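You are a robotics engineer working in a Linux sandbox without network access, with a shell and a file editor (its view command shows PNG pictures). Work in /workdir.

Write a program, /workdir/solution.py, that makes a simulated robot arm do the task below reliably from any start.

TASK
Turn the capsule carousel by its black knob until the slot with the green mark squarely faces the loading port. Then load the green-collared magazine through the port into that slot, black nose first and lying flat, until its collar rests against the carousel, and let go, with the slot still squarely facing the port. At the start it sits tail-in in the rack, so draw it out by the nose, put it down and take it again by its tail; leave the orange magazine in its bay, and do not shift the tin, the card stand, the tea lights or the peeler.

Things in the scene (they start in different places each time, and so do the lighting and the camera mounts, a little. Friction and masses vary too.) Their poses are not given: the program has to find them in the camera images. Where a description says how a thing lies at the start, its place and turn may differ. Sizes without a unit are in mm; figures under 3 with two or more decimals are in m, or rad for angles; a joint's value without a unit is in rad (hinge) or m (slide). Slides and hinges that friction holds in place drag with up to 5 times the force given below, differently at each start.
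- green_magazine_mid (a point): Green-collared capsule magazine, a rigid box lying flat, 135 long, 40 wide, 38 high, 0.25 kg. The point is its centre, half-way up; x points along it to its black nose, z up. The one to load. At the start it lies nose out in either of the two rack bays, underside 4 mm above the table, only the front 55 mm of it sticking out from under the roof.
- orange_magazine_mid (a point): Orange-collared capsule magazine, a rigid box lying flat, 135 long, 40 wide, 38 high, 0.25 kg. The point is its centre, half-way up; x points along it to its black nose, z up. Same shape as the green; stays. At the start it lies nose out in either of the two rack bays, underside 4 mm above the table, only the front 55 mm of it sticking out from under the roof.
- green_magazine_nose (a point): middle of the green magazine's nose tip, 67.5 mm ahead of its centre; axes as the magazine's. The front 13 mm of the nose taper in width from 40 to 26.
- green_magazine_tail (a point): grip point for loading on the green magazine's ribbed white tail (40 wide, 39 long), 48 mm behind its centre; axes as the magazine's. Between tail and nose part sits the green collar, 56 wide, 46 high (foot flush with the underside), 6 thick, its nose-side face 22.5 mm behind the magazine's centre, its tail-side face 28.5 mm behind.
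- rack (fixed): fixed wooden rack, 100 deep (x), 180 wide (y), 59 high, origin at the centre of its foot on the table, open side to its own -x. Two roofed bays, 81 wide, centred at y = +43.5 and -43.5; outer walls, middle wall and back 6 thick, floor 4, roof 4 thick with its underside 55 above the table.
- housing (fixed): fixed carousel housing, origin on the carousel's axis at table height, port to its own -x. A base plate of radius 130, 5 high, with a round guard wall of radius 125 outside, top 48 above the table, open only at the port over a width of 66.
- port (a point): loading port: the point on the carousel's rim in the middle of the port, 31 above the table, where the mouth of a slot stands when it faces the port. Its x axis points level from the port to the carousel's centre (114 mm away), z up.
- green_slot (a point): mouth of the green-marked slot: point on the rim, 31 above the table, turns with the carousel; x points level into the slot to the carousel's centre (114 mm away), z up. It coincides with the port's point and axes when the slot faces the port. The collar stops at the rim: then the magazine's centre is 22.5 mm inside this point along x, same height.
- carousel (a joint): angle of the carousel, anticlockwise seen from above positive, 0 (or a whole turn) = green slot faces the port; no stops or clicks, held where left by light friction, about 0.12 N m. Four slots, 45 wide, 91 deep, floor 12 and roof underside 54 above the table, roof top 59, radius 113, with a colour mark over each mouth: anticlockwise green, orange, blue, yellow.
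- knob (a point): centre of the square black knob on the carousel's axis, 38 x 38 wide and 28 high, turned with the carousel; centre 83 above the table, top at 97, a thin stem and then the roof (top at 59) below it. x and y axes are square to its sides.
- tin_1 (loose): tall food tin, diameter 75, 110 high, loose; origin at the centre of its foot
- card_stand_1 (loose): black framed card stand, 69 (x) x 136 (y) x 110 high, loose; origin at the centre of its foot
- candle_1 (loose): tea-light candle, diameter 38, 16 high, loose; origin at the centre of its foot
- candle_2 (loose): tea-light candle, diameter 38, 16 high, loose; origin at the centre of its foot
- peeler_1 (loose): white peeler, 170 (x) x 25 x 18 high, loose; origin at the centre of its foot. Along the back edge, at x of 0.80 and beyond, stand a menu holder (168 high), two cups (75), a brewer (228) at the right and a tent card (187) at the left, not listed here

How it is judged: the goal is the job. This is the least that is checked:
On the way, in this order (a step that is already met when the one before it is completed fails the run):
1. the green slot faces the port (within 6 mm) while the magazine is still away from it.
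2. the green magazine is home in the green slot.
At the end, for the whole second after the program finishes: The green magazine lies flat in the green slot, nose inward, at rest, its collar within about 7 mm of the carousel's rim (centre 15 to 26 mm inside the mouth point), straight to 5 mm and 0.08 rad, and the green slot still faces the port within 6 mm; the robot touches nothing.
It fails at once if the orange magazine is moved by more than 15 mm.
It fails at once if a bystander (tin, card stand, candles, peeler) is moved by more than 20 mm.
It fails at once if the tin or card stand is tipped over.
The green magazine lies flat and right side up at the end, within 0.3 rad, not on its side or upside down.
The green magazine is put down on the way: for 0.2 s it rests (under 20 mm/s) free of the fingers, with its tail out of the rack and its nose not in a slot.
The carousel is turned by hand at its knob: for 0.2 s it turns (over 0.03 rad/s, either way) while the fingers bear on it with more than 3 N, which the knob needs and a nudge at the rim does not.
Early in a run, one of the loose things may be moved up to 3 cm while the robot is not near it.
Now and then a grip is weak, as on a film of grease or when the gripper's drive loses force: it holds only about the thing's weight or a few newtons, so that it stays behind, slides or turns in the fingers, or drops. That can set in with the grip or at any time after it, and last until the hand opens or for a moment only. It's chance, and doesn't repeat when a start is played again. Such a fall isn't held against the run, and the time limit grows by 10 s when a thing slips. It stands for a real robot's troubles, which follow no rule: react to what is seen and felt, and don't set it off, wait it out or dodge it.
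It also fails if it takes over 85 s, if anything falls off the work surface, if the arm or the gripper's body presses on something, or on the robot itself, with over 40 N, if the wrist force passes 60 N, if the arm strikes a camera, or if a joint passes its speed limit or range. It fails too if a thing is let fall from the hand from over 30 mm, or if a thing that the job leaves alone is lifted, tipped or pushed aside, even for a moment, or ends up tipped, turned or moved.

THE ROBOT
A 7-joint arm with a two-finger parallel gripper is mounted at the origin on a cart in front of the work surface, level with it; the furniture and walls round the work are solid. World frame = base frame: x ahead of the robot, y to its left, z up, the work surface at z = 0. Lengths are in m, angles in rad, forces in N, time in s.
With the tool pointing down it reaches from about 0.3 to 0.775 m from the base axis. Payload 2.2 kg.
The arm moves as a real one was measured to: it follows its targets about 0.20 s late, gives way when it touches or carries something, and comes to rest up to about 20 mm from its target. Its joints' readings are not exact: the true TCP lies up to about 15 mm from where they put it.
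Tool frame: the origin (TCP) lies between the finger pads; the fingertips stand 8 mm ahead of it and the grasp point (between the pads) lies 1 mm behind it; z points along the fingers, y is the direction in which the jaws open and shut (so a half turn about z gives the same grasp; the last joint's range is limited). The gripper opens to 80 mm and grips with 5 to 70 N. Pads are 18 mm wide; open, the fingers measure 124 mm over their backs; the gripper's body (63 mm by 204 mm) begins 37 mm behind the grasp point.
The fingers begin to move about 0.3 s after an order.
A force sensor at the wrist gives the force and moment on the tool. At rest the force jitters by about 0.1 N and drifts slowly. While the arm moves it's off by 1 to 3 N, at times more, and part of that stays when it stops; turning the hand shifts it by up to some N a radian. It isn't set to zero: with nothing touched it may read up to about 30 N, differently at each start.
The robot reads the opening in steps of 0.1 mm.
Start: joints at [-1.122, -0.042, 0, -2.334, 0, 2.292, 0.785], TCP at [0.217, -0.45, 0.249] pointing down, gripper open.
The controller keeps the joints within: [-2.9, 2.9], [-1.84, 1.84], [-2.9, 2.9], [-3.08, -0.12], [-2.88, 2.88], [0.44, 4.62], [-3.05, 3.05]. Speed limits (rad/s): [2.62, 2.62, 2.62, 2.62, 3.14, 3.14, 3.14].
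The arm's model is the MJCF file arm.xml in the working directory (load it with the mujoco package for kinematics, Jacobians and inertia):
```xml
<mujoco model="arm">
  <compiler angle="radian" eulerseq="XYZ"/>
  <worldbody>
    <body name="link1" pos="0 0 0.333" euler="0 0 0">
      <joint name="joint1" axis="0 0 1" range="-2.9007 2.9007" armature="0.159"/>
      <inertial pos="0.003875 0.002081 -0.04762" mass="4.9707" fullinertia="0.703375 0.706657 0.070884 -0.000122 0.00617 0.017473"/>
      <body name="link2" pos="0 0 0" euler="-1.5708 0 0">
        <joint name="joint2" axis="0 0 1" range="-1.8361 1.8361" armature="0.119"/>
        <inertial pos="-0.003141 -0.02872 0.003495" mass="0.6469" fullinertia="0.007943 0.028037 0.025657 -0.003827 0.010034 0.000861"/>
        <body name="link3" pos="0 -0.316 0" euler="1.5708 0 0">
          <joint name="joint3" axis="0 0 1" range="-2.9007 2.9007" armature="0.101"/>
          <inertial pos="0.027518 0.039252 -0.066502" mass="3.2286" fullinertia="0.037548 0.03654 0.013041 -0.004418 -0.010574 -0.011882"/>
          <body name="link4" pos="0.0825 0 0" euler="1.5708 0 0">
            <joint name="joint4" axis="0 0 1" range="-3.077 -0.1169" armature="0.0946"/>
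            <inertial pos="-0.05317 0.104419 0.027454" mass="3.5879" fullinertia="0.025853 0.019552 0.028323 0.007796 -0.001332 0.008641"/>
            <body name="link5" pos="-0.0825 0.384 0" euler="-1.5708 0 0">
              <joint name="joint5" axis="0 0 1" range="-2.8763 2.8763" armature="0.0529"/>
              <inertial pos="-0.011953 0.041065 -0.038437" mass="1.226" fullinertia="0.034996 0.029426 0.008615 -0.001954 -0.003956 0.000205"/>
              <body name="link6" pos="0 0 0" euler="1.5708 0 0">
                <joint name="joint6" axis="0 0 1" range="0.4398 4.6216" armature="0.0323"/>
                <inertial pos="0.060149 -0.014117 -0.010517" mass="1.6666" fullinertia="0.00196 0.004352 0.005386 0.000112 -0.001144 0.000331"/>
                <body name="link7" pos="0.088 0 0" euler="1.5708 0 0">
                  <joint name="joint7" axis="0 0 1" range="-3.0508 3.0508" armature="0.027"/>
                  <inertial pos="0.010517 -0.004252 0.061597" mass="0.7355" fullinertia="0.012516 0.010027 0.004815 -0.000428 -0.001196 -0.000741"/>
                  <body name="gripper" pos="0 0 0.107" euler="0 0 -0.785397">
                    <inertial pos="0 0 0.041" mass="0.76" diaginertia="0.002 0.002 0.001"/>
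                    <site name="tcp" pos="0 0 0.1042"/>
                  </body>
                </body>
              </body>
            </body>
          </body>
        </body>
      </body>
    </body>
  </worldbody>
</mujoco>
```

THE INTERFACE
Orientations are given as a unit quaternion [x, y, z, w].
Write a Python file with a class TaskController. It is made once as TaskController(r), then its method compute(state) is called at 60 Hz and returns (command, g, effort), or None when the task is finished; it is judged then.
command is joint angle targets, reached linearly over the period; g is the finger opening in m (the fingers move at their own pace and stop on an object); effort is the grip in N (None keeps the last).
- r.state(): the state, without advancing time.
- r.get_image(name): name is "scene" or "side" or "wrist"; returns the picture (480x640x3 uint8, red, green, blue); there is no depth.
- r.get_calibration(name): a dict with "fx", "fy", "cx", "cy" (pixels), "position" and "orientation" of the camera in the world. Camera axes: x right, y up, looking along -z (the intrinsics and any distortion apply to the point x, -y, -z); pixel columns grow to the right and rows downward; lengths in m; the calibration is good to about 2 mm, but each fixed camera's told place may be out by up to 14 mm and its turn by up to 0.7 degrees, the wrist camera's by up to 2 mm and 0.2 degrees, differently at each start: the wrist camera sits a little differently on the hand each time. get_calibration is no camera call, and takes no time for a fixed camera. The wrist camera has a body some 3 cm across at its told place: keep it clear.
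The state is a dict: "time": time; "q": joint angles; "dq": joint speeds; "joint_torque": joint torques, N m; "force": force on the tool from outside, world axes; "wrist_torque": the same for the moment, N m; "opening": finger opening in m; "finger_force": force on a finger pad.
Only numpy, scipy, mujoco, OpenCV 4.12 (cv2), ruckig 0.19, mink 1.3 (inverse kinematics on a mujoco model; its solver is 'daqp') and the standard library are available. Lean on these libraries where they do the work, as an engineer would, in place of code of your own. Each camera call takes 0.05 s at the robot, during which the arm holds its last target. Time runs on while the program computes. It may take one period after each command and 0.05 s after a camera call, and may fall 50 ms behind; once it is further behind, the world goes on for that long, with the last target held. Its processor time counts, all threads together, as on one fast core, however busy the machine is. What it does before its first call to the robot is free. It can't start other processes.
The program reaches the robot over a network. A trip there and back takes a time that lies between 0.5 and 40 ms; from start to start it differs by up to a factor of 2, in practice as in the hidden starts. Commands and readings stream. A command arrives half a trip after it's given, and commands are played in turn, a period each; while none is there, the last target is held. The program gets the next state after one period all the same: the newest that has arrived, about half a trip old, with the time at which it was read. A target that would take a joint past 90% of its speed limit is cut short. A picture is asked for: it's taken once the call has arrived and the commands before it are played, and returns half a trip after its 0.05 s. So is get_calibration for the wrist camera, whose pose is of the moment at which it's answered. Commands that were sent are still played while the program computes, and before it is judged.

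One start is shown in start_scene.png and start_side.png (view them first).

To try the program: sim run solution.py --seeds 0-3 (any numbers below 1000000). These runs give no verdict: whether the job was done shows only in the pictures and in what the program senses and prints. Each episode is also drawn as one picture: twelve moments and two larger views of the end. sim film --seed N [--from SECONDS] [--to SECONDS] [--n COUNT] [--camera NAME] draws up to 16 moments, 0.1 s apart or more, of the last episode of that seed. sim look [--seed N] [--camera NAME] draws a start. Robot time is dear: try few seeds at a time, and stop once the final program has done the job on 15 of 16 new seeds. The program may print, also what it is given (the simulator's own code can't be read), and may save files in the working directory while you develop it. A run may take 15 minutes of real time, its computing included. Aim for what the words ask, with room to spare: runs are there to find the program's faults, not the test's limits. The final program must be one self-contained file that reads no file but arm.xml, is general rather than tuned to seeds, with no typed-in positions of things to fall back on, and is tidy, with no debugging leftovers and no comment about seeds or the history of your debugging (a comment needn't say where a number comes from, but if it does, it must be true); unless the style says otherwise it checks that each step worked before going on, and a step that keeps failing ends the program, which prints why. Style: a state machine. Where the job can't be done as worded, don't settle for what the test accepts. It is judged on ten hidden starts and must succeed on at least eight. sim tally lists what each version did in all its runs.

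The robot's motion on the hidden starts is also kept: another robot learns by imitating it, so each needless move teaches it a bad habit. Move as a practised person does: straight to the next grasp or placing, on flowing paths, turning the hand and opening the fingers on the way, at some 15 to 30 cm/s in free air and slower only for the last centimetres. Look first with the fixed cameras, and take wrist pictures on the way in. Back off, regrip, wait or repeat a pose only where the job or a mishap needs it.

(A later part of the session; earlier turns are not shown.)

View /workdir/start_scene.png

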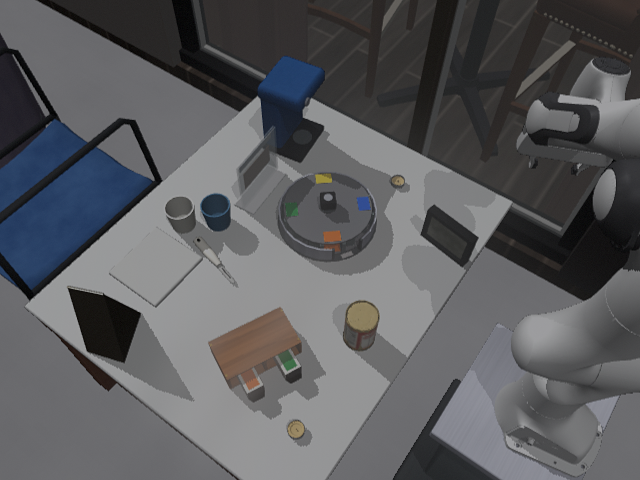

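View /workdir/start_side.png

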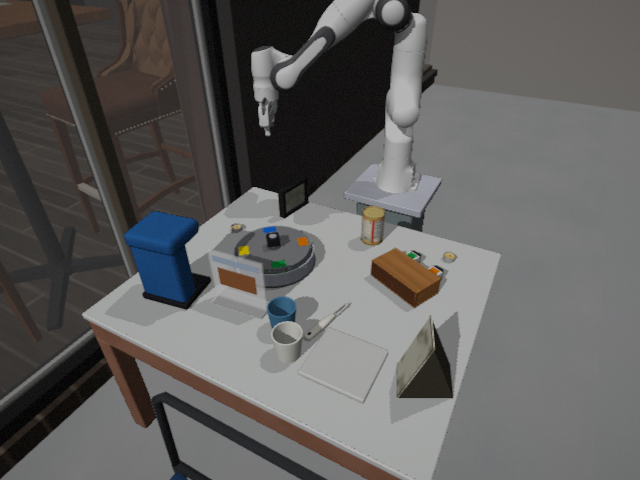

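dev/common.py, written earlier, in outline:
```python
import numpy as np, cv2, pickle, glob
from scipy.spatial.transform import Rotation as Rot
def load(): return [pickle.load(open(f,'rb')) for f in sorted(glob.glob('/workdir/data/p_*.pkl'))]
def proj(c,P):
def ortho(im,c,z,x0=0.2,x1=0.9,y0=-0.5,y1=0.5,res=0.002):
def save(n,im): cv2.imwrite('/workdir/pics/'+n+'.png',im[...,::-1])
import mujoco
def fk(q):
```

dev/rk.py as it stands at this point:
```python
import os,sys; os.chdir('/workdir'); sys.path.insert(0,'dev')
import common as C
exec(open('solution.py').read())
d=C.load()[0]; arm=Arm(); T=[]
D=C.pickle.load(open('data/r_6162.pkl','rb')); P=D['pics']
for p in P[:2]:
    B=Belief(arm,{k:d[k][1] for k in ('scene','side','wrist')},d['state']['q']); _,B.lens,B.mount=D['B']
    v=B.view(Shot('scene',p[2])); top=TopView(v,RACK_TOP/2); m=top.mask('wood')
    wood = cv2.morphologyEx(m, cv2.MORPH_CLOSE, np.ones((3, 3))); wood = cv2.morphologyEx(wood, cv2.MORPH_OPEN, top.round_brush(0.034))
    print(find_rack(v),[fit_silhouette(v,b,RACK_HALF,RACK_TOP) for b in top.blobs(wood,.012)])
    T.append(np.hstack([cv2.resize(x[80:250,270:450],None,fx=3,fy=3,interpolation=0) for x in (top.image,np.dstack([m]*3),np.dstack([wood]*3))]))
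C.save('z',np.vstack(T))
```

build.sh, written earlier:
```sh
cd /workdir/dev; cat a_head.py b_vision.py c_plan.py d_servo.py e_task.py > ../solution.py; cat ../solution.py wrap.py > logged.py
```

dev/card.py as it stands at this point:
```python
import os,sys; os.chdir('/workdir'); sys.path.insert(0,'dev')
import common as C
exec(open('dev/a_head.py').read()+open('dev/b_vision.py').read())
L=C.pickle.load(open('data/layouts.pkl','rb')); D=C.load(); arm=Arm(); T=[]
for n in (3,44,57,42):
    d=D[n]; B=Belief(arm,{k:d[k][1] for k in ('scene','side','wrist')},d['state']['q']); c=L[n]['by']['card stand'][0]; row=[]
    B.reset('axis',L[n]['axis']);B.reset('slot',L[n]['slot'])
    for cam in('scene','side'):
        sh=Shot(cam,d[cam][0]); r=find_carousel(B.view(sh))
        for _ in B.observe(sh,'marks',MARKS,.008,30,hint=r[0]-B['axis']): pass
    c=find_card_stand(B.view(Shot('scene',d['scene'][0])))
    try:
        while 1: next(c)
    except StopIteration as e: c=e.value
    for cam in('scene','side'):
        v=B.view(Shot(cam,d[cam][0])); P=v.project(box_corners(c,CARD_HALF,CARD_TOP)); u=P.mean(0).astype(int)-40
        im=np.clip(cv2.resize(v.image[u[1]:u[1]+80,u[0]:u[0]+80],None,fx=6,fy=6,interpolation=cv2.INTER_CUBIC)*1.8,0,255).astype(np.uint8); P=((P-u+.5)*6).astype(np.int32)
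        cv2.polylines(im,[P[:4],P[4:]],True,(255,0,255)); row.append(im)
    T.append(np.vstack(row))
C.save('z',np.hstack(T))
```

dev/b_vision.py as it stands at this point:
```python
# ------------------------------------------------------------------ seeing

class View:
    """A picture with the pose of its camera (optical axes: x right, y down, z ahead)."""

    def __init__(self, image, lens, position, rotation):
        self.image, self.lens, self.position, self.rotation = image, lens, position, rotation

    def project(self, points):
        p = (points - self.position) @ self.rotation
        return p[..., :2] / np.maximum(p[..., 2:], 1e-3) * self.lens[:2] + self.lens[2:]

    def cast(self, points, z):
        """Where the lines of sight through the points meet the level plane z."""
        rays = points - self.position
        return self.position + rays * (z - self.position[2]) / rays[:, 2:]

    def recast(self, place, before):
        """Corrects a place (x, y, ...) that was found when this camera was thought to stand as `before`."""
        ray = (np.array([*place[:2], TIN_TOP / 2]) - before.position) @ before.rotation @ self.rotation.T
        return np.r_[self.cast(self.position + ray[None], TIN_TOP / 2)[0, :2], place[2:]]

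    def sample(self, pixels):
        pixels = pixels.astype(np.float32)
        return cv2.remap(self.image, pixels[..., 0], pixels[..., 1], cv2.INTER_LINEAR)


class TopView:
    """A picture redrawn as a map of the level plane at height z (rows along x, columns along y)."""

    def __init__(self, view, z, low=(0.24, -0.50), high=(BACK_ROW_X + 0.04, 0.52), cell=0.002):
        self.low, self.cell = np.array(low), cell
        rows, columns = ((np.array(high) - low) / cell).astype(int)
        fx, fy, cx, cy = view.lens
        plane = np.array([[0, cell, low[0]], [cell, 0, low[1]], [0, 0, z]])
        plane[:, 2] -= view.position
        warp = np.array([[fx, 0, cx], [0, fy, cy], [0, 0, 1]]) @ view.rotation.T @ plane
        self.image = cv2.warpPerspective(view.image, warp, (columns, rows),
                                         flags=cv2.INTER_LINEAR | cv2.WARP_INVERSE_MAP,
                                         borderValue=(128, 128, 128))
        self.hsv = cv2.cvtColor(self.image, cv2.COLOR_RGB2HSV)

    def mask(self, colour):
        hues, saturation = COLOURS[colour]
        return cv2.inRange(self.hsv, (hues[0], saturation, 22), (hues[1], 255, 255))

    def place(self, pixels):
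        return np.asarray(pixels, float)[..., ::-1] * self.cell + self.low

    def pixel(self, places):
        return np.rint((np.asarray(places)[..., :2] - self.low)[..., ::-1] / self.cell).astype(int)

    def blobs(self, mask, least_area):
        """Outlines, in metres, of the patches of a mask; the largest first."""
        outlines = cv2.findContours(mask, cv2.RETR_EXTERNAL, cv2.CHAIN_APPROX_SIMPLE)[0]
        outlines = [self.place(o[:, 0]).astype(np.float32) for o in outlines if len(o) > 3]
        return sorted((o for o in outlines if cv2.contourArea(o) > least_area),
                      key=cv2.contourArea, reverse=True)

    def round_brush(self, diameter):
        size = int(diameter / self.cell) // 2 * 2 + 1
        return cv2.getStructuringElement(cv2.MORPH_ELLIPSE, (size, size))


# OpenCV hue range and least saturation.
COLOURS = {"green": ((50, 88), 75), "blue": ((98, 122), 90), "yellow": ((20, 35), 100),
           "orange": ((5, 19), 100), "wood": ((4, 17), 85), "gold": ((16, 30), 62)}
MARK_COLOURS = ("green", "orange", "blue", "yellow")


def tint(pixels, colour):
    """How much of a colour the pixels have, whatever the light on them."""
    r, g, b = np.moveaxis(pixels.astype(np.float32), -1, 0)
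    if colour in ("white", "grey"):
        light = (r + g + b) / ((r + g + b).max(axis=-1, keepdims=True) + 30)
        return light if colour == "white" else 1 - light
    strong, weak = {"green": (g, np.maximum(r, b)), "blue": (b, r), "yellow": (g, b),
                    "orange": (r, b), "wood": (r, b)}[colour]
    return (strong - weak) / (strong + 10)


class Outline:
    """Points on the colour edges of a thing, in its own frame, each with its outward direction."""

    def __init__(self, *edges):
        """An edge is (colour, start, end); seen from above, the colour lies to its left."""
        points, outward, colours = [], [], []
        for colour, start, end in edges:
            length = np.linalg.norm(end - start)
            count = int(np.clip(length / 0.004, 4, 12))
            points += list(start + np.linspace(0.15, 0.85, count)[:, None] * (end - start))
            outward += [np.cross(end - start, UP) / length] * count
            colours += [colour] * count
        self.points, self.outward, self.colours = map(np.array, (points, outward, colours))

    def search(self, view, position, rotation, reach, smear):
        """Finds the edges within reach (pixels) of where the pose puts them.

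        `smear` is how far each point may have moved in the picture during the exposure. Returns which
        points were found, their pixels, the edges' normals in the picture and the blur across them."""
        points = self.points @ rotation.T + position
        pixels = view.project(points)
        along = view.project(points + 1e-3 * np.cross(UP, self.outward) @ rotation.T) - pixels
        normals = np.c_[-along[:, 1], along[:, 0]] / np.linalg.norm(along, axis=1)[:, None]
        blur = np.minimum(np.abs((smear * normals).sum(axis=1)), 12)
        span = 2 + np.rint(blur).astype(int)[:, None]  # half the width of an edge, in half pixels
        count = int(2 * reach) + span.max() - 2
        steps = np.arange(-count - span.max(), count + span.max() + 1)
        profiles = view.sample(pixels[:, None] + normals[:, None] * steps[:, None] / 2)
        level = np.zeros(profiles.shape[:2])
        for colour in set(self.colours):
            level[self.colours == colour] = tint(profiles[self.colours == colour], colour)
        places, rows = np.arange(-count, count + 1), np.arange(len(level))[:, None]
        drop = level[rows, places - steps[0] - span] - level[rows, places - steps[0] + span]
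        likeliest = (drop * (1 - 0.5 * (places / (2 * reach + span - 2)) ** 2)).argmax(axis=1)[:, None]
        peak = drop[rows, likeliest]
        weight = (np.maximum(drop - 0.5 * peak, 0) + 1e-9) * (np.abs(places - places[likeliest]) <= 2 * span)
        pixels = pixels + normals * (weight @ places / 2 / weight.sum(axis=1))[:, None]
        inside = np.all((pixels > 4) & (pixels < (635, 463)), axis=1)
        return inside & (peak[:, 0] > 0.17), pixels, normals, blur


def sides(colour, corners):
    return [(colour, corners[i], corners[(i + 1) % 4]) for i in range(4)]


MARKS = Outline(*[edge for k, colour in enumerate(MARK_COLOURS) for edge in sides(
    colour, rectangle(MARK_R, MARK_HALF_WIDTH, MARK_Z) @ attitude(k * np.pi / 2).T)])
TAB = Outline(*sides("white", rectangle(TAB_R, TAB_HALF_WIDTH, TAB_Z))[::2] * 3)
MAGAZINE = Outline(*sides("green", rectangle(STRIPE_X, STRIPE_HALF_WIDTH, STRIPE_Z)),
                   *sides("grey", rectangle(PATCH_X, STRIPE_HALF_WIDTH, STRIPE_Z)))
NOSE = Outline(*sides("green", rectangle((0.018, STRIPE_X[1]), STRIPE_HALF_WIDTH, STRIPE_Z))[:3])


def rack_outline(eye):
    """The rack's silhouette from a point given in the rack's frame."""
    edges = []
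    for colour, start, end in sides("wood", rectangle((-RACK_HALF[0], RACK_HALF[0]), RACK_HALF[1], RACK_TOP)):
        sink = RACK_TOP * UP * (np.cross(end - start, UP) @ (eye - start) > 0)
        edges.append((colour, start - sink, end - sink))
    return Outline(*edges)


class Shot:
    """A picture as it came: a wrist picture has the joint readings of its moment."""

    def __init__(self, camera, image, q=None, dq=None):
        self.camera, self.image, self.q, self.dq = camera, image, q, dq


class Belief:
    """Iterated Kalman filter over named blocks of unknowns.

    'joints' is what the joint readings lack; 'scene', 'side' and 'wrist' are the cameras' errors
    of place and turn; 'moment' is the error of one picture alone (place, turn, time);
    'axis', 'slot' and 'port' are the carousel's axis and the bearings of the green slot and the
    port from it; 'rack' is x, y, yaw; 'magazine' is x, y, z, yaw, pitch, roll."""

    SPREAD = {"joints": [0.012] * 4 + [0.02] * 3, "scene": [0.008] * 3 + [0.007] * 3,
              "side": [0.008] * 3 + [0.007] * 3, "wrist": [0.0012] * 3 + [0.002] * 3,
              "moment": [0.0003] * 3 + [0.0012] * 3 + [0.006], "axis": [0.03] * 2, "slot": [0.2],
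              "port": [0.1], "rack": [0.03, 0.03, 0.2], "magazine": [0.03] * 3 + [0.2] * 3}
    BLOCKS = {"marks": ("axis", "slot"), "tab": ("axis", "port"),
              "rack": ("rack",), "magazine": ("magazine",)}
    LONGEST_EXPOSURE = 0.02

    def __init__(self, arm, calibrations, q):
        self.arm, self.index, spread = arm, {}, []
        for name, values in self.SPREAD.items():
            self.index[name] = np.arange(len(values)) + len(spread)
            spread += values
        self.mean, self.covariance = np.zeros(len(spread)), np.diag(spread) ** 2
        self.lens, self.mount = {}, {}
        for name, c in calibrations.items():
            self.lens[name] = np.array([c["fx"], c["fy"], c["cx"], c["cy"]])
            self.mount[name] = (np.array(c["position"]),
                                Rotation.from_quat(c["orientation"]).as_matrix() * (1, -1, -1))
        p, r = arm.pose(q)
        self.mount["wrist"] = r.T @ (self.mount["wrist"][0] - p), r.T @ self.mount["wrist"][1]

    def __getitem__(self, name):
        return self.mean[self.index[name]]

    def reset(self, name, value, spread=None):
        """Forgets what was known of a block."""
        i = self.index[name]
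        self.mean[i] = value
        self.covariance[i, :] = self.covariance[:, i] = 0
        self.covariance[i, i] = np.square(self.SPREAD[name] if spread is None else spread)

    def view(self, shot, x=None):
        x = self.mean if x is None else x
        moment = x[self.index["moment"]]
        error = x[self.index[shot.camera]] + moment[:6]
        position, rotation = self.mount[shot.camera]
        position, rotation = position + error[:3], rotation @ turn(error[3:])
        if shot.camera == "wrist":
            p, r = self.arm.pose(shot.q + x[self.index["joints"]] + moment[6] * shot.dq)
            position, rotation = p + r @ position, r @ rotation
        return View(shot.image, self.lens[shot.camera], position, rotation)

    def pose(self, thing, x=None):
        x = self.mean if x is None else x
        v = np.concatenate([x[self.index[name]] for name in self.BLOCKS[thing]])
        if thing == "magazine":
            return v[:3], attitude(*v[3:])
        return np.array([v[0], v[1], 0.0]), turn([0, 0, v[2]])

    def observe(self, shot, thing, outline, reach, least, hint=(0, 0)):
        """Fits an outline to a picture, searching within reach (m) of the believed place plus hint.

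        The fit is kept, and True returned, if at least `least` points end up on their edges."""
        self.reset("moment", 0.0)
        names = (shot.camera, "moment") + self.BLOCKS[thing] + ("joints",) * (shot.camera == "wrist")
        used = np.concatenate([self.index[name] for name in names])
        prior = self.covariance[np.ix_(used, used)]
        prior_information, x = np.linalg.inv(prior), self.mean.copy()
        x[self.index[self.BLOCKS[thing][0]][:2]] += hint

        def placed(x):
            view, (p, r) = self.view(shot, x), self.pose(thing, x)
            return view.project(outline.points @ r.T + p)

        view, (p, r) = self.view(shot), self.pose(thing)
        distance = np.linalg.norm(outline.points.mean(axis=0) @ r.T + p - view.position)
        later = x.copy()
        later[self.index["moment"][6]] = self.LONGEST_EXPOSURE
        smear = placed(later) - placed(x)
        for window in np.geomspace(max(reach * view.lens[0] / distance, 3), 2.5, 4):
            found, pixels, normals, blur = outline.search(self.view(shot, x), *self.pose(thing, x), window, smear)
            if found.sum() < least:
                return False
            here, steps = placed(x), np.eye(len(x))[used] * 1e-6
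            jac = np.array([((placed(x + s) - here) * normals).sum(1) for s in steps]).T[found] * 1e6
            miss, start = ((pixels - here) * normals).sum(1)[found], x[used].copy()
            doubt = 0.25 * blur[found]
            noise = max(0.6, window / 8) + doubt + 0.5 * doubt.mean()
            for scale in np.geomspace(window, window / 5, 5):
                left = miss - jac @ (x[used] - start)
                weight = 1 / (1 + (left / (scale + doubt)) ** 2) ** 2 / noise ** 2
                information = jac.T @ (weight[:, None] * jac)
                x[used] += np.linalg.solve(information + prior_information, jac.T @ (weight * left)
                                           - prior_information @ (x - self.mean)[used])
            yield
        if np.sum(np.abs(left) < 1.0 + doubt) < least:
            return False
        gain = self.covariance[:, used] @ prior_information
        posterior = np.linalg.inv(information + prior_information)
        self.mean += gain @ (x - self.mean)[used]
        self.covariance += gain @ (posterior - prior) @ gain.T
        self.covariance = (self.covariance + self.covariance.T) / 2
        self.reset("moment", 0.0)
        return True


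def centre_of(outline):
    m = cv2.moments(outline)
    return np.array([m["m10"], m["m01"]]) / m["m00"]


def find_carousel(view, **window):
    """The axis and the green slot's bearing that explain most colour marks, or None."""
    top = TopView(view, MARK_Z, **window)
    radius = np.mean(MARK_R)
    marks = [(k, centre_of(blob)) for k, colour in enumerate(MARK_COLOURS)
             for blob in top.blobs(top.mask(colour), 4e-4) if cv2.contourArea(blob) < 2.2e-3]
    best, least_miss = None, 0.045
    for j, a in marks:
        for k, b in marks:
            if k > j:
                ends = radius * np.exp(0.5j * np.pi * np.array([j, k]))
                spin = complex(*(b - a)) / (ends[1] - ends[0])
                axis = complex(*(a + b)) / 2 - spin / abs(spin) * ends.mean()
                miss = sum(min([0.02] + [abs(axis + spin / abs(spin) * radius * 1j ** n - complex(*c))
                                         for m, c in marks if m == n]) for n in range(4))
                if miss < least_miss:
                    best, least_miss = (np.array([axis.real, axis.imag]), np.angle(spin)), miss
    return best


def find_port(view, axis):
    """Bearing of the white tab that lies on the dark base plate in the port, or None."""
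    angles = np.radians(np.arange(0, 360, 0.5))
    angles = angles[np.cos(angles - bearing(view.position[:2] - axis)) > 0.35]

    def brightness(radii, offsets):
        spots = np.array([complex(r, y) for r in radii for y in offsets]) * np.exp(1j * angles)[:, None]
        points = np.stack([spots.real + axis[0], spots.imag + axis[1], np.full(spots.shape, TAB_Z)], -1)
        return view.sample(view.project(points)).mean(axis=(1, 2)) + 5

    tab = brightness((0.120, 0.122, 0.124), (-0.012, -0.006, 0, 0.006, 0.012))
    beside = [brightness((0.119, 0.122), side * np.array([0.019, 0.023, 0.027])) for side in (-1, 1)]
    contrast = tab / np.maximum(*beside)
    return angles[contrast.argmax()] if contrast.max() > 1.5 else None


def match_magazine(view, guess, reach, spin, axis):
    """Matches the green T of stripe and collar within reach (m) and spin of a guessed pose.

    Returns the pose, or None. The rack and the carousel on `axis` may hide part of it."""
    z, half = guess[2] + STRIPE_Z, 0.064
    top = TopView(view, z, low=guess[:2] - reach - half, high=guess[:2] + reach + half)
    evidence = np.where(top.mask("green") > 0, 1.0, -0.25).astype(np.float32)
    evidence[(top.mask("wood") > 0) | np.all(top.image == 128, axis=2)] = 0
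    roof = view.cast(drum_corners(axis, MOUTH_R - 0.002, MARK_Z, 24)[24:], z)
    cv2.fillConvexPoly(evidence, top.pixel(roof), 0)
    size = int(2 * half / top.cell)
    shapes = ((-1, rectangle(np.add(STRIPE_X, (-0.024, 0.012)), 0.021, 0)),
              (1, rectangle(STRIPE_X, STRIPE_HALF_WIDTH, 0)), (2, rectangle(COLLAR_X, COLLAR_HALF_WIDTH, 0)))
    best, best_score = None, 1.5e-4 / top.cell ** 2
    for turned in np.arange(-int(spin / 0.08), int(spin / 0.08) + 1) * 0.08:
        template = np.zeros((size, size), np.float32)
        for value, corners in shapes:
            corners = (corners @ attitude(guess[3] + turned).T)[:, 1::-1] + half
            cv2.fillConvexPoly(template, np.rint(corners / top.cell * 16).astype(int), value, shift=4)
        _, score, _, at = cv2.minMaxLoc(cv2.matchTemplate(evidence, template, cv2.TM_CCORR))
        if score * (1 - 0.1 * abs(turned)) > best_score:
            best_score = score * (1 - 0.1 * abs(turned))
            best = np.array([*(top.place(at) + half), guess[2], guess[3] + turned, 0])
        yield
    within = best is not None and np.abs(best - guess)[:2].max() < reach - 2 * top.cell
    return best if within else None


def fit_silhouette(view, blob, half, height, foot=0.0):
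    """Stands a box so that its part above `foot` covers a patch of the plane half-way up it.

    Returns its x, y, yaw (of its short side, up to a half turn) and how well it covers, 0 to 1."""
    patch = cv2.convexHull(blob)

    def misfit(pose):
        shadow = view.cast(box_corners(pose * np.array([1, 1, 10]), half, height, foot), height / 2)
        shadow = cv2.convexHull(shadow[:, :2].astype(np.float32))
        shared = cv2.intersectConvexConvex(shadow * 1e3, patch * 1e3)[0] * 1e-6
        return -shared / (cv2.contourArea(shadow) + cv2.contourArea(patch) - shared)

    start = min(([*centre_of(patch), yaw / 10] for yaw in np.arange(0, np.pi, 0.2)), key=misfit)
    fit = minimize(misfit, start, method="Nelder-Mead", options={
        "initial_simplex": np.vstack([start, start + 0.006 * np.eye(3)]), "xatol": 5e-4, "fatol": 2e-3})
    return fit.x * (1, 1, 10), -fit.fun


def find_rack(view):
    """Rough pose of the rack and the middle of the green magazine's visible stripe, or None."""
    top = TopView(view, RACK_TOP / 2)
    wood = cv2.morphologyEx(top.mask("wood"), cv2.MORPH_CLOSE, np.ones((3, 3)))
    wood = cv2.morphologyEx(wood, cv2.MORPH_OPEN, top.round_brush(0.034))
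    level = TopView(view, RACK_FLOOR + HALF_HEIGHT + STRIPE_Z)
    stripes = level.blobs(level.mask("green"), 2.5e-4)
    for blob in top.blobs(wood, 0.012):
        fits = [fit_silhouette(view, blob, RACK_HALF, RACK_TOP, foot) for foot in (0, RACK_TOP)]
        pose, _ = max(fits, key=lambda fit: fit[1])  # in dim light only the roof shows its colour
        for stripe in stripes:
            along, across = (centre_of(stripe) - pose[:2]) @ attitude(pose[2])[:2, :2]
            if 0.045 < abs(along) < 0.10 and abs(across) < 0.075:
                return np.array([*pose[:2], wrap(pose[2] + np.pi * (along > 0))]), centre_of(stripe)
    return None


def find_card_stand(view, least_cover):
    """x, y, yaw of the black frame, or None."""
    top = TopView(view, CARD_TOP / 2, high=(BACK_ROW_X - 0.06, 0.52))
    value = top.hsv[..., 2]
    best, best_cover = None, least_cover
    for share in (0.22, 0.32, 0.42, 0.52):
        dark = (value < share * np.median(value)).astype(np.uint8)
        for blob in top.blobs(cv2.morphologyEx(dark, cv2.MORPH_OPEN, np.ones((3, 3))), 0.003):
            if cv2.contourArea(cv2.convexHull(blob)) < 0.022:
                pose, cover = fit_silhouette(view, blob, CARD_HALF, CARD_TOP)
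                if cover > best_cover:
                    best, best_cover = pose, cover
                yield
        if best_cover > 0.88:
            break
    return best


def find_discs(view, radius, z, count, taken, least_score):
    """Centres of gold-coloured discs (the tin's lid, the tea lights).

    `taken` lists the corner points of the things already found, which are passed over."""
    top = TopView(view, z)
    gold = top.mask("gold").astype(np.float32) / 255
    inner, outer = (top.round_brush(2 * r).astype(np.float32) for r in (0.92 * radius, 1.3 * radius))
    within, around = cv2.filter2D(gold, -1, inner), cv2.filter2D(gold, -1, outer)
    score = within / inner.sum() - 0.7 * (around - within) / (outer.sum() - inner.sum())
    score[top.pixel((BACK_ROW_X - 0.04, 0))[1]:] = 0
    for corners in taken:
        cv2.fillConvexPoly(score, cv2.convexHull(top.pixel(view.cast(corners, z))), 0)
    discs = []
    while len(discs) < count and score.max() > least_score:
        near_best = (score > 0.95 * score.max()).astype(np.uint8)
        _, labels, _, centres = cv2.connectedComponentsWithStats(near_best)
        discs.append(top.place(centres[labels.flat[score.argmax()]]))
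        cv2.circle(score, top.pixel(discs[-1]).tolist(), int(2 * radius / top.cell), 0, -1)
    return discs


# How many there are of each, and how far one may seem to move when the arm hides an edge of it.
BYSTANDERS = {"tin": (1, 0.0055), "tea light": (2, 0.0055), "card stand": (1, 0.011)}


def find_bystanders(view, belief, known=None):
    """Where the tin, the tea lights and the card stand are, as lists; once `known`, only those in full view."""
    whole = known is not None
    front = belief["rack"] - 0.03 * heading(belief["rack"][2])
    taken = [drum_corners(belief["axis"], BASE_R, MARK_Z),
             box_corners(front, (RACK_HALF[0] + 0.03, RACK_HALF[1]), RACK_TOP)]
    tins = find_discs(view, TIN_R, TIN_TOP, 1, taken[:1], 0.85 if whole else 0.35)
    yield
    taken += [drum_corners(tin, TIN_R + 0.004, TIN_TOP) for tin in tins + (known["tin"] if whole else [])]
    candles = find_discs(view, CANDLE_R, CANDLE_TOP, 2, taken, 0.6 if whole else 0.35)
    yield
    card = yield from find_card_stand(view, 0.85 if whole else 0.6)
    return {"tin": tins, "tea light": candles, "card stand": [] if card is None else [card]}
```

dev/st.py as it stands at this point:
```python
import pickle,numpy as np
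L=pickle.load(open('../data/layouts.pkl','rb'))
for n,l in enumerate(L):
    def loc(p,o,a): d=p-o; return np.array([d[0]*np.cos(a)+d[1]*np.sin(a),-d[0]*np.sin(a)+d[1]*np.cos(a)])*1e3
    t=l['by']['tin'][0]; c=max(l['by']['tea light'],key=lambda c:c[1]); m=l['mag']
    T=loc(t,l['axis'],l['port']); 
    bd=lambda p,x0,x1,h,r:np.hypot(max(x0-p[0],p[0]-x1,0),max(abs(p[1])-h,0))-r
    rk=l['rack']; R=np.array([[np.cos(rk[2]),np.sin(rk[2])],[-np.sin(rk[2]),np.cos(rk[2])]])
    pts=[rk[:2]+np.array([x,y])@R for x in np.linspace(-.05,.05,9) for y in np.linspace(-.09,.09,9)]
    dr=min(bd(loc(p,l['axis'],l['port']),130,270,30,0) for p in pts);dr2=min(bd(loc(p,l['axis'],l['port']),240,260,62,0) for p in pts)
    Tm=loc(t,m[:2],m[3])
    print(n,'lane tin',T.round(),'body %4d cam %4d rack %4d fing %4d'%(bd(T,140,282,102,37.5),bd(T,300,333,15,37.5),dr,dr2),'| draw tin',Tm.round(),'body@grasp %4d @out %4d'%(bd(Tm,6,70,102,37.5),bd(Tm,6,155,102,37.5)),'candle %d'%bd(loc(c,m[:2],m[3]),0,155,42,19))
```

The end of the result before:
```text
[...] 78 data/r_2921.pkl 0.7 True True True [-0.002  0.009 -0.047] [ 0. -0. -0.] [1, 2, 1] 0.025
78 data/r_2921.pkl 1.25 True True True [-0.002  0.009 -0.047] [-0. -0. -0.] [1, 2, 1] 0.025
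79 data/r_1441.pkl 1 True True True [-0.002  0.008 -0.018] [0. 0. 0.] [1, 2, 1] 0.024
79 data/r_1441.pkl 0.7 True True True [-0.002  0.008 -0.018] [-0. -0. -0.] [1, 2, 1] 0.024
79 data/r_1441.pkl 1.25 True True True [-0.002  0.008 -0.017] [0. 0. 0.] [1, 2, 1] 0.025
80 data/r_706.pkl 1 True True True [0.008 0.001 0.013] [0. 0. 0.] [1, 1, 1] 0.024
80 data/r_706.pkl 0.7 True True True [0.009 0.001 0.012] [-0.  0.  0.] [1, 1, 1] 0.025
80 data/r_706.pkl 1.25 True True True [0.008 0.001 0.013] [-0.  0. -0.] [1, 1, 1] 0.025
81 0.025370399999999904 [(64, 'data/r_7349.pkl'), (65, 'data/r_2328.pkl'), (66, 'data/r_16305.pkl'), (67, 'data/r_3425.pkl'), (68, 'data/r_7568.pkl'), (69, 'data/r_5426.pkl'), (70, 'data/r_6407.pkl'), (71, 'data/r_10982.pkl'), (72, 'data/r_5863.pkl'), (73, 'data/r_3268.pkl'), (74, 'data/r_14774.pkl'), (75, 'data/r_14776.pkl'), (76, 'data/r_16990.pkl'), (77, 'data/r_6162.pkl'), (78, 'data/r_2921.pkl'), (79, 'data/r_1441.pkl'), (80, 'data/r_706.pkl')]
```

```bash
cd /workdir/dev; python - <<'E'
s=open('b_vision.py').read()
a=s.index('def fit_silhouette'); b=s.index('    start = min(([*centre_of(patch)')
s=s[:a]+'''def fit_silhouette(view, blob, half, height, seen_above=0.0):
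    """Stands a box so that it covers a patch of the plane half-way up it; its lower part may be missing there.

    Returns its x, y, yaw (of its short side, up to a half turn) and how well it covers, 0 to 1."""
    patch = cv2.convexHull(blob)

    def overlap(pose, foot):
        shadow = view.cast(box_corners(pose * np.array([1, 1, 10]), half, height, foot), height / 2)
        shadow = cv2.convexHull(shadow[:, :2].astype(np.float32))
        return cv2.intersectConvexConvex(shadow * 1e3, patch * 1e3)[0] * 1e-6, cv2.contourArea(shadow)

    def misfit(pose):
        shared, area = overlap(pose, seen_above)
        explained = overlap(pose, 0)[0] if seen_above else shared
        return -shared / area * explained / cv2.contourArea(patch)

'''+s[b:]
a=s.index('        fits = [fit_sil'); b=s.index('        for stripe in stripes')
s=s[:a]+'''        pose, _ = fit_silhouette(view, blob, RACK_HALF, RACK_TOP, seen_above=RACK_TOP)  # shade pales the sides
'''+s[b:]
open('b_vision.py','w').write(s)
E
sh build.sh; python sv.py | cut -c1-150
```

```text
1 p 1 True True True [ 0.006 -0.003  0.002] [0. 0. 0.] [1, 2, 1] 0.027
1 p 0.7 True True True [ 0.006 -0.003 -0.003] [ 0. -0.  0.] [1, 2, 1] 0.026
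1 p 1.25 True True True [ 0.006 -0.003  0.001] [0. 0. 0.] [1, 2, 1] 0.024
3 p 1 True True True [ 0.006 -0.011  0.007] [0. 0. 0.] [1, 2, 1] 0.024
3 p 0.7 True True True [ 0.006 -0.011  0.009] [-0.  0.  0.] [1, 2, 1] 0.024
3 p 1.25 True True True [ 0.006 -0.011  0.007] [-0.  0.  0.] [1, 2, 1] 0.024
4 p 1 True True True [0.002 0.007 0.003] [0. 0. 0.] [1, 2, 1] 0.026
4 p 0.7 True True True [0.002 0.007 0.   ] [-0.  0.  0.] [1, 2, 1] 0.026
4 p 1.25 True True True [0.002 0.007 0.003] [-0.  0. -0.] [1, 2, 1] 0.025
7 p 1 True True True [ 0.008 -0.003  0.003] [0. 0. 0.] [1, 2, 1] 0.029
7 p 0.7 True True True [ 0.008 -0.002  0.002] [-0. -0. -0.] [1, 2, 1] 0.025
7 p 1.25 True True True [ 0.008 -0.003  0.003] [-0. -0.  0.] [1, 2, 1] 0.025
9 p 1 True True True [-0.006  0.009 -0.004] [0. 0. 0.] [1, 2, 1] 0.023
9 p 0.7 True True True [-0.006  0.009 -0.004] [-0.     0.     0.001] [1, 2, 1] 0.023
9 p 1.25 True True True [-0.006  0.009 -0.002] [-0. -0.  0.] [1, 2, 1] 0.023
15 p 1 True True True [ 0.006 -0.009  0.005] [0. 0. 0.] [1, 2, 1] 0.024
15 p 0.7 True True True [ 0.006 -0.009  0.002] [-0.  0.  0.] [1, 2, 1] 0.024
15 p 1.25 True True True [ 0.006 -0.009  0.005] [-0.  0. -0.] [1, 2, 1] 0.023
17 p 1 True True True [ 0.006 -0.009 -0.001] [0. 0. 0.] [1, 2, 1] 0.026
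17 p 0.7 True True True [ 0.007 -0.009 -0.007] [ 0. -0.  0.] [1, 2, 1] 0.024
17 p 1.25 True True True [ 0.006 -0.01  -0.004] [0. 0. 0.] [1, 2, 1] 0.024
20 p 1 True True True [-0.005  0.006 -0.001] [0. 0. 0.] [1, 2, 1] 0.025
20 p 0.7 True True True [-0.005  0.006  0.001] [-0. -0.  0.] [1, 2, 1] 0.025
20 p 1.25 True True True [-0.005  0.006  0.001] [0. 0. 0.] [1, 2, 1] 0.024
21 p 1 True True True [-0.006  0.004 -0.   ] [0. 0. 0.] [1, 2, 1] 0.025
21 p 0.7 True True True [-0.006  0.004  0.003] [-0. -0. -0.] [1, 2, 1] 0.024
22 p 1 True True True [ 0.009 -0.004 -0.006] [0. 0. 0.] [1, 2, 1] 0.024
22 p 0.7 True True True [ 0.01  -0.004 -0.007] [ 0.     0.    -0.001] [1, 2, 1] 0.024
22 p 1.25 True True True [ 0.01  -0.003 -0.009] [-0.  0. -0.] [1, 2, 1] 0.023
25 p 1 True True True [ 0.009 -0.006  0.001] [0. 0. 0.] [1, 2, 1] 0.024
25 p 0.7 True True True [ 0.009 -0.006  0.001] [ 0. -0. -0.] [1, 2, 1] 0.023
25 p 1.25 True True True [ 0.009 -0.005  0.001] [-0. -0.  0.] [1, 2, 1] 0.025
28 p 1 True True True [ 0.012 -0.009 -0.002] [0. 0. 0.] [1, 1, 1] 0.023
28 p 0.7 True True False [0. 0. 0.] [-0.012  0.009  0.001] [1, 1, 1] 0.02
28 p 1.25 True True True [ 0.012 -0.009 -0.002] [ 0.  0. -0.] [1, 1, 1] 0.023
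32 p 1 True True True [ 0.003  0.007 -0.003] [0. 0. 0.] [1, 2, 1] 0.024
32 p 0.7 True True True [ 0.003  0.007 -0.003] [ 0.  0. -0.] [1, 2, 1] 0.024
32 p 1.25 True True True [ 0.003  0.006 -0.003] [-0.  0.  0.] [1, 2, 1] 0.024
34 p 1 True True True [ 0.001  0.007 -0.002] [0. 0. 0.] [1, 2, 1] 0.024
34 p 0.7 True True True [0.001 0.007 0.001] [-0.  0.  0.] [1, 2, 1] 0.026
34 p 1.25 True True True [0.001 0.007 0.001] [-0.  0. -0.] [1, 2, 1] 0.026
35 p 1 True True True [ 0.003  0.008 -0.006] [0. 0. 0.] [1, 2, 1] 0.025
35 p 0.7 True True True [ 0.003  0.008 -0.008] [-0. -0.  0.] [1, 2, 1] 0.025
35 p 1.25 True True True [ 0.003  0.008 -0.009] [ 0.     0.    -0.001] [1, 2, 1] 0.025
36 p 1 True True True [ 0.     0.007 -0.004] [0. 0. 0.] [1, 2, 1] 0.025
36 p 0.7 True True True [ 0.     0.007 -0.005] [-0.  0.  0.] [1, 2, 1] 0.024
36 p 1.25 True True True [ 0.     0.007 -0.006] [-0.  0. -0.] [1, 2, 1] 0.024
38 p 1 True True True [ 0.003  0.008 -0.004] [0. 0. 0.] [1, 2, 1] 0.024
38 p 0.7 True True True [ 0.003  0.008 -0.006] [ 0.  0. -0.] [1, 2, 1] 0.025
38 p 1.25 True True True [ 0.003  0.008 -0.004] [-0. -0. -0.] [1, 2, 1] 0.024
39 p 1 True True True [-0.002  0.008 -0.004] [0. 0. 0.] [1, 2, 1] 0.024
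39 p 0.7 True True True [-0.002  0.009 -0.005] [-0. -0. -0.] [1, 2, 1] 0.024
39 p 1.25 True True True [-0.002  0.008 -0.004] [ 0.  0. -0.] [1, 2, 1] 0.024
40 p 1 True True True [ 0.    -0.002  0.003] [0. 0. 0.] [1, 1, 1] 0.024
40 p 0.7 True True True [ 0.    -0.002  0.004] [-0. -0.  0.] [1, 1, 1] 0.024
40 p 1.25 True True True [ 0.    -0.002  0.001] [ 0.     0.    -0.001] [1, 1, 1] 0.025
41 p 1 True True True [-0.     0.006 -0.002] [0. 0. 0.] [1, 2, 1] 0.024
41 p 0.7 True True True [-0.     0.006 -0.002] [ 0. -0.  0.] [1, 2, 1] 0.026
41 p 1.25 True True True [-0.     0.006 -0.002] [ 0.  0. -0.] [1, 2, 1] 0.025
43 p 1 True True True [ 0.002  0.007 -0.004] [0. 0. 0.] [1, 2, 1] 0.026
43 p 0.7 True True True [ 0.002  0.007 -0.003] [0. 0. 0.] [1, 2, 1] 0.024
43 p 1.25 True True True [ 0.002  0.007 -0.006] [ 0.  0. -0.] [1, 2, 1] 0.025
46 p 1 True True True [-0.009 -0.001 -0.007] [0. 0. 0.] [1, 2, 1] 0.025
46 p 0.7 True True True [-0.009 -0.002 -0.004] [-0.    -0.001  0.003] [1, 2, 1] 0.024
46 p 1.25 True True True [-0.009 -0.    -0.004] [0.    0.001 0.003] [1, 2, 1] 0.024
47 p 0.7 True True True [-0.006  0.006  0.002] [ 0.     0.    -0.001] [1, 2, 1] 0.024
47 p 1.25 True True True [-0.006  0.006  0.005] [-0.     0.    -0.001] [1, 2, 1] 0.024
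51 p 1 True True True [ 0.01  -0.005  0.004] [0. 0. 0.] [1, 2, 1] 0.024
51 p 0.7 True True True [ 0.01  -0.006  0.005] [ 0. -0.  0.] [1, 2, 1] 0.024
51 p 1.25 True True True [ 0.01  -0.005  0.003] [ 0.  0. -0.] [1, 2, 1] 0.024
54 p 1 True True True [ 0.003  0.008 -0.012] [0. 0. 0.] [1, 2, 1] 0.025
54 p 0.7 True True True [ 0.003  0.008 -0.008] [ 0.  0. -0.] [1, 2, 1] 0.024
54 p 1.25 True True True [ 0.003  0.008 -0.008] [0. 0. 0.] [1, 2, 1] 0.024
59 p 1 True True True [ 0.009  0.001 -0.003] [0. 0. 0.] [1, 2, 1] 0.024
59 p 0.7 True True True [ 0.009  0.001 -0.002] [-0.    -0.    -0.001] [1, 2, 1] 0.024
59 p 1.25 True True True [ 0.009  0.001 -0.004] [-0.     0.    -0.001] [1, 2, 1] 0.024
64 data/r_7349.pkl 1 True True True [ 0.006 -0.003  0.002] [0. 0. 0.] [1, 2, 1] 0.023
64 data/r_7349.pkl 0.7 True True True [ 0.006 -0.003  0.002] [ 0. -0.  0.] [1, 2, 1] 0.024
64 data/r_7349.pkl 1.25 True True True [ 0.006 -0.003 -0.   ] [ 0. -0.  0.] [1, 2, 1] 0.024
67 data/r_3425.pkl 1 True True True [0.002 0.007 0.003] [0. 0. 0.] [1, 2, 1] 0.025
67 data/r_3425.pkl 0.7 True True True [0.002 0.007 0.001] [-0. -0. -0.] [1, 2, 1] 0.025
67 data/r_3425.pkl 1.25 True True True [0.002 0.007 0.   ] [-0. -0.  0.] [1, 2, 1] 0.025
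72 data/r_5863.pkl 1 True True True [ 0.003  0.007 -0.002] [0. 0. 0.] [1, 2, 1] 0.026
72 data/r_5863.pkl 0.7 True True True [0.003 0.006 0.   ] [0. 0. 0.] [1, 2, 1] 0.027
72 data/r_5863.pkl 1.25 True True True [ 0.003  0.006 -0.   ] [0. 0. 0.] [1, 2, 1] 0.026
75 data/r_14776.pkl 1 True True True [ 0.005 -0.006  0.005] [0. 0. 0.] [1, 2, 1] 0.025
75 data/r_14776.pkl 0.7 True True True [ 0.005 -0.006  0.005] [ 0. -0. -0.] [1, 2, 1] 0.026
75 data/r_14776.pkl 1.25 True True True [ 0.005 -0.006  0.004] [ 0.  0. -0.] [1, 2, 1] 0.026
76 data/r_16990.pkl 1 True True True [-0.002  0.008 -0.005] [0. 0. 0.] [1, 2, 1] 0.028
76 data/r_16990.pkl 0.7 True True True [-0.002  0.009 -0.005] [-0. -0.  0.] [1, 2, 1] 0.028
76 data/r_16990.pkl 1.25 True True True [-0.002  0.009 -0.01 ] [-0. -0.  0.] [1, 2, 1] 0.025
78 data/r_2921.pkl 1 True True True [ 0.001  0.008 -0.001] [0. 0. 0.] [1, 2, 1] 0.027
78 data/r_2921.pkl 0.7 True True True [ 0.001  0.008 -0.005] [ 0. -0.  0.] [1, 2, 1] 0.027
78 data/r_2921.pkl 1.25 True True True [ 0.001  0.008 -0.006] [-0. -0.  0.] [1, 2, 1] 0.026
79 data/r_1441.pkl 1 True True True [-0.002  0.007 -0.005] [0. 0. 0.] [1, 2, 1] 0.025
79 data/r_1441.pkl 0.7 True True True [-0.002  0.007 -0.005] [-0. -0. -0.] [1, 2, 1] 0.026
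79 data/r_1441.pkl 1.25 True True True [-0.002  0.007 -0.005] [0. 0. 0.] [1, 2, 1] 0.026
80 data/r_706.pkl 1 True True True [ 0.006  0.002 -0.005] [0. 0. 0.] [1, 1, 1] 0.026
80 data/r_706.pkl 0.7 True True True [ 0.006  0.003 -0.007] [0. 0. 0.] [1, 1, 1] 0.027
80 data/r_706.pkl 1.25 True True True [ 0.006  0.002 -0.005] [-0.  0. -0.] [1, 1, 1] 0.026
81 0.025896519999999867 [(64, 'data/r_7349.pkl'), (65, 'data/r_2328.pkl'), (66, 'data/r_16305.pkl'), (67, 'data/r_3425.pkl'), (68, 'data/r_7568.pkl'),
```

```bash
cd /workdir/dev; cat > rk.py <<'E'
import os,sys; os.chdir('/workdir'); sys.path.insert(0,'dev')
import common as C
exec(open('solution.py').read())
ds=C.load(); arm=Arm(); T=[]; L=C.pickle.load(open('data/layouts.pkl','rb'))
for n in eval(sys.argv[1]):
    d=ds[n]; B=Belief(arm,{k:d[k][1] for k in ('scene','side','wrist')},d['state']['q'])
    v=B.view(Shot('scene',d['scene'][0])); top=TopView(v,RACK_TOP/2); m=top.mask('wood')
    wood = cv2.morphologyEx(m, cv2.MORPH_CLOSE, np.ones((3, 3))); wood = cv2.morphologyEx(wood, cv2.MORPH_OPEN, top.round_brush(0.034))
    im=np.clip(top.image*1.3,0,255).astype(np.uint8); im=cv2.resize(im,None,fx=3,fy=3)
    for c in cv2.findContours(wood,0,2)[0]: cv2.polylines(im,[c*3+1],True,(0,255,0))
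    for pose,col in((find_rack(v)[0],(255,0,0)),(L[n]['rack'],(0,0,255))):
        k=(v.cast(box_corners(pose,RACK_HALF,RACK_TOP),RACK_TOP/2)[:,:2]-top.low)[:,::-1]/top.cell*3+1
        cv2.polylines(im,[k[4:].astype(int),cv2.convexHull(k.astype(np.int32))],True,col)
    c=top.pixel(L[n]['rack'])*3; T.append(cv2.getRectSubPix(im,(460,420),c.astype(float)))
C.save('z',np.vstack([np.hstack(T[:4]),np.hstack(T[4:])]))
E
python rk.py 3,28,17,51,9,46,35,59
```

View /workdir/pics/z.png

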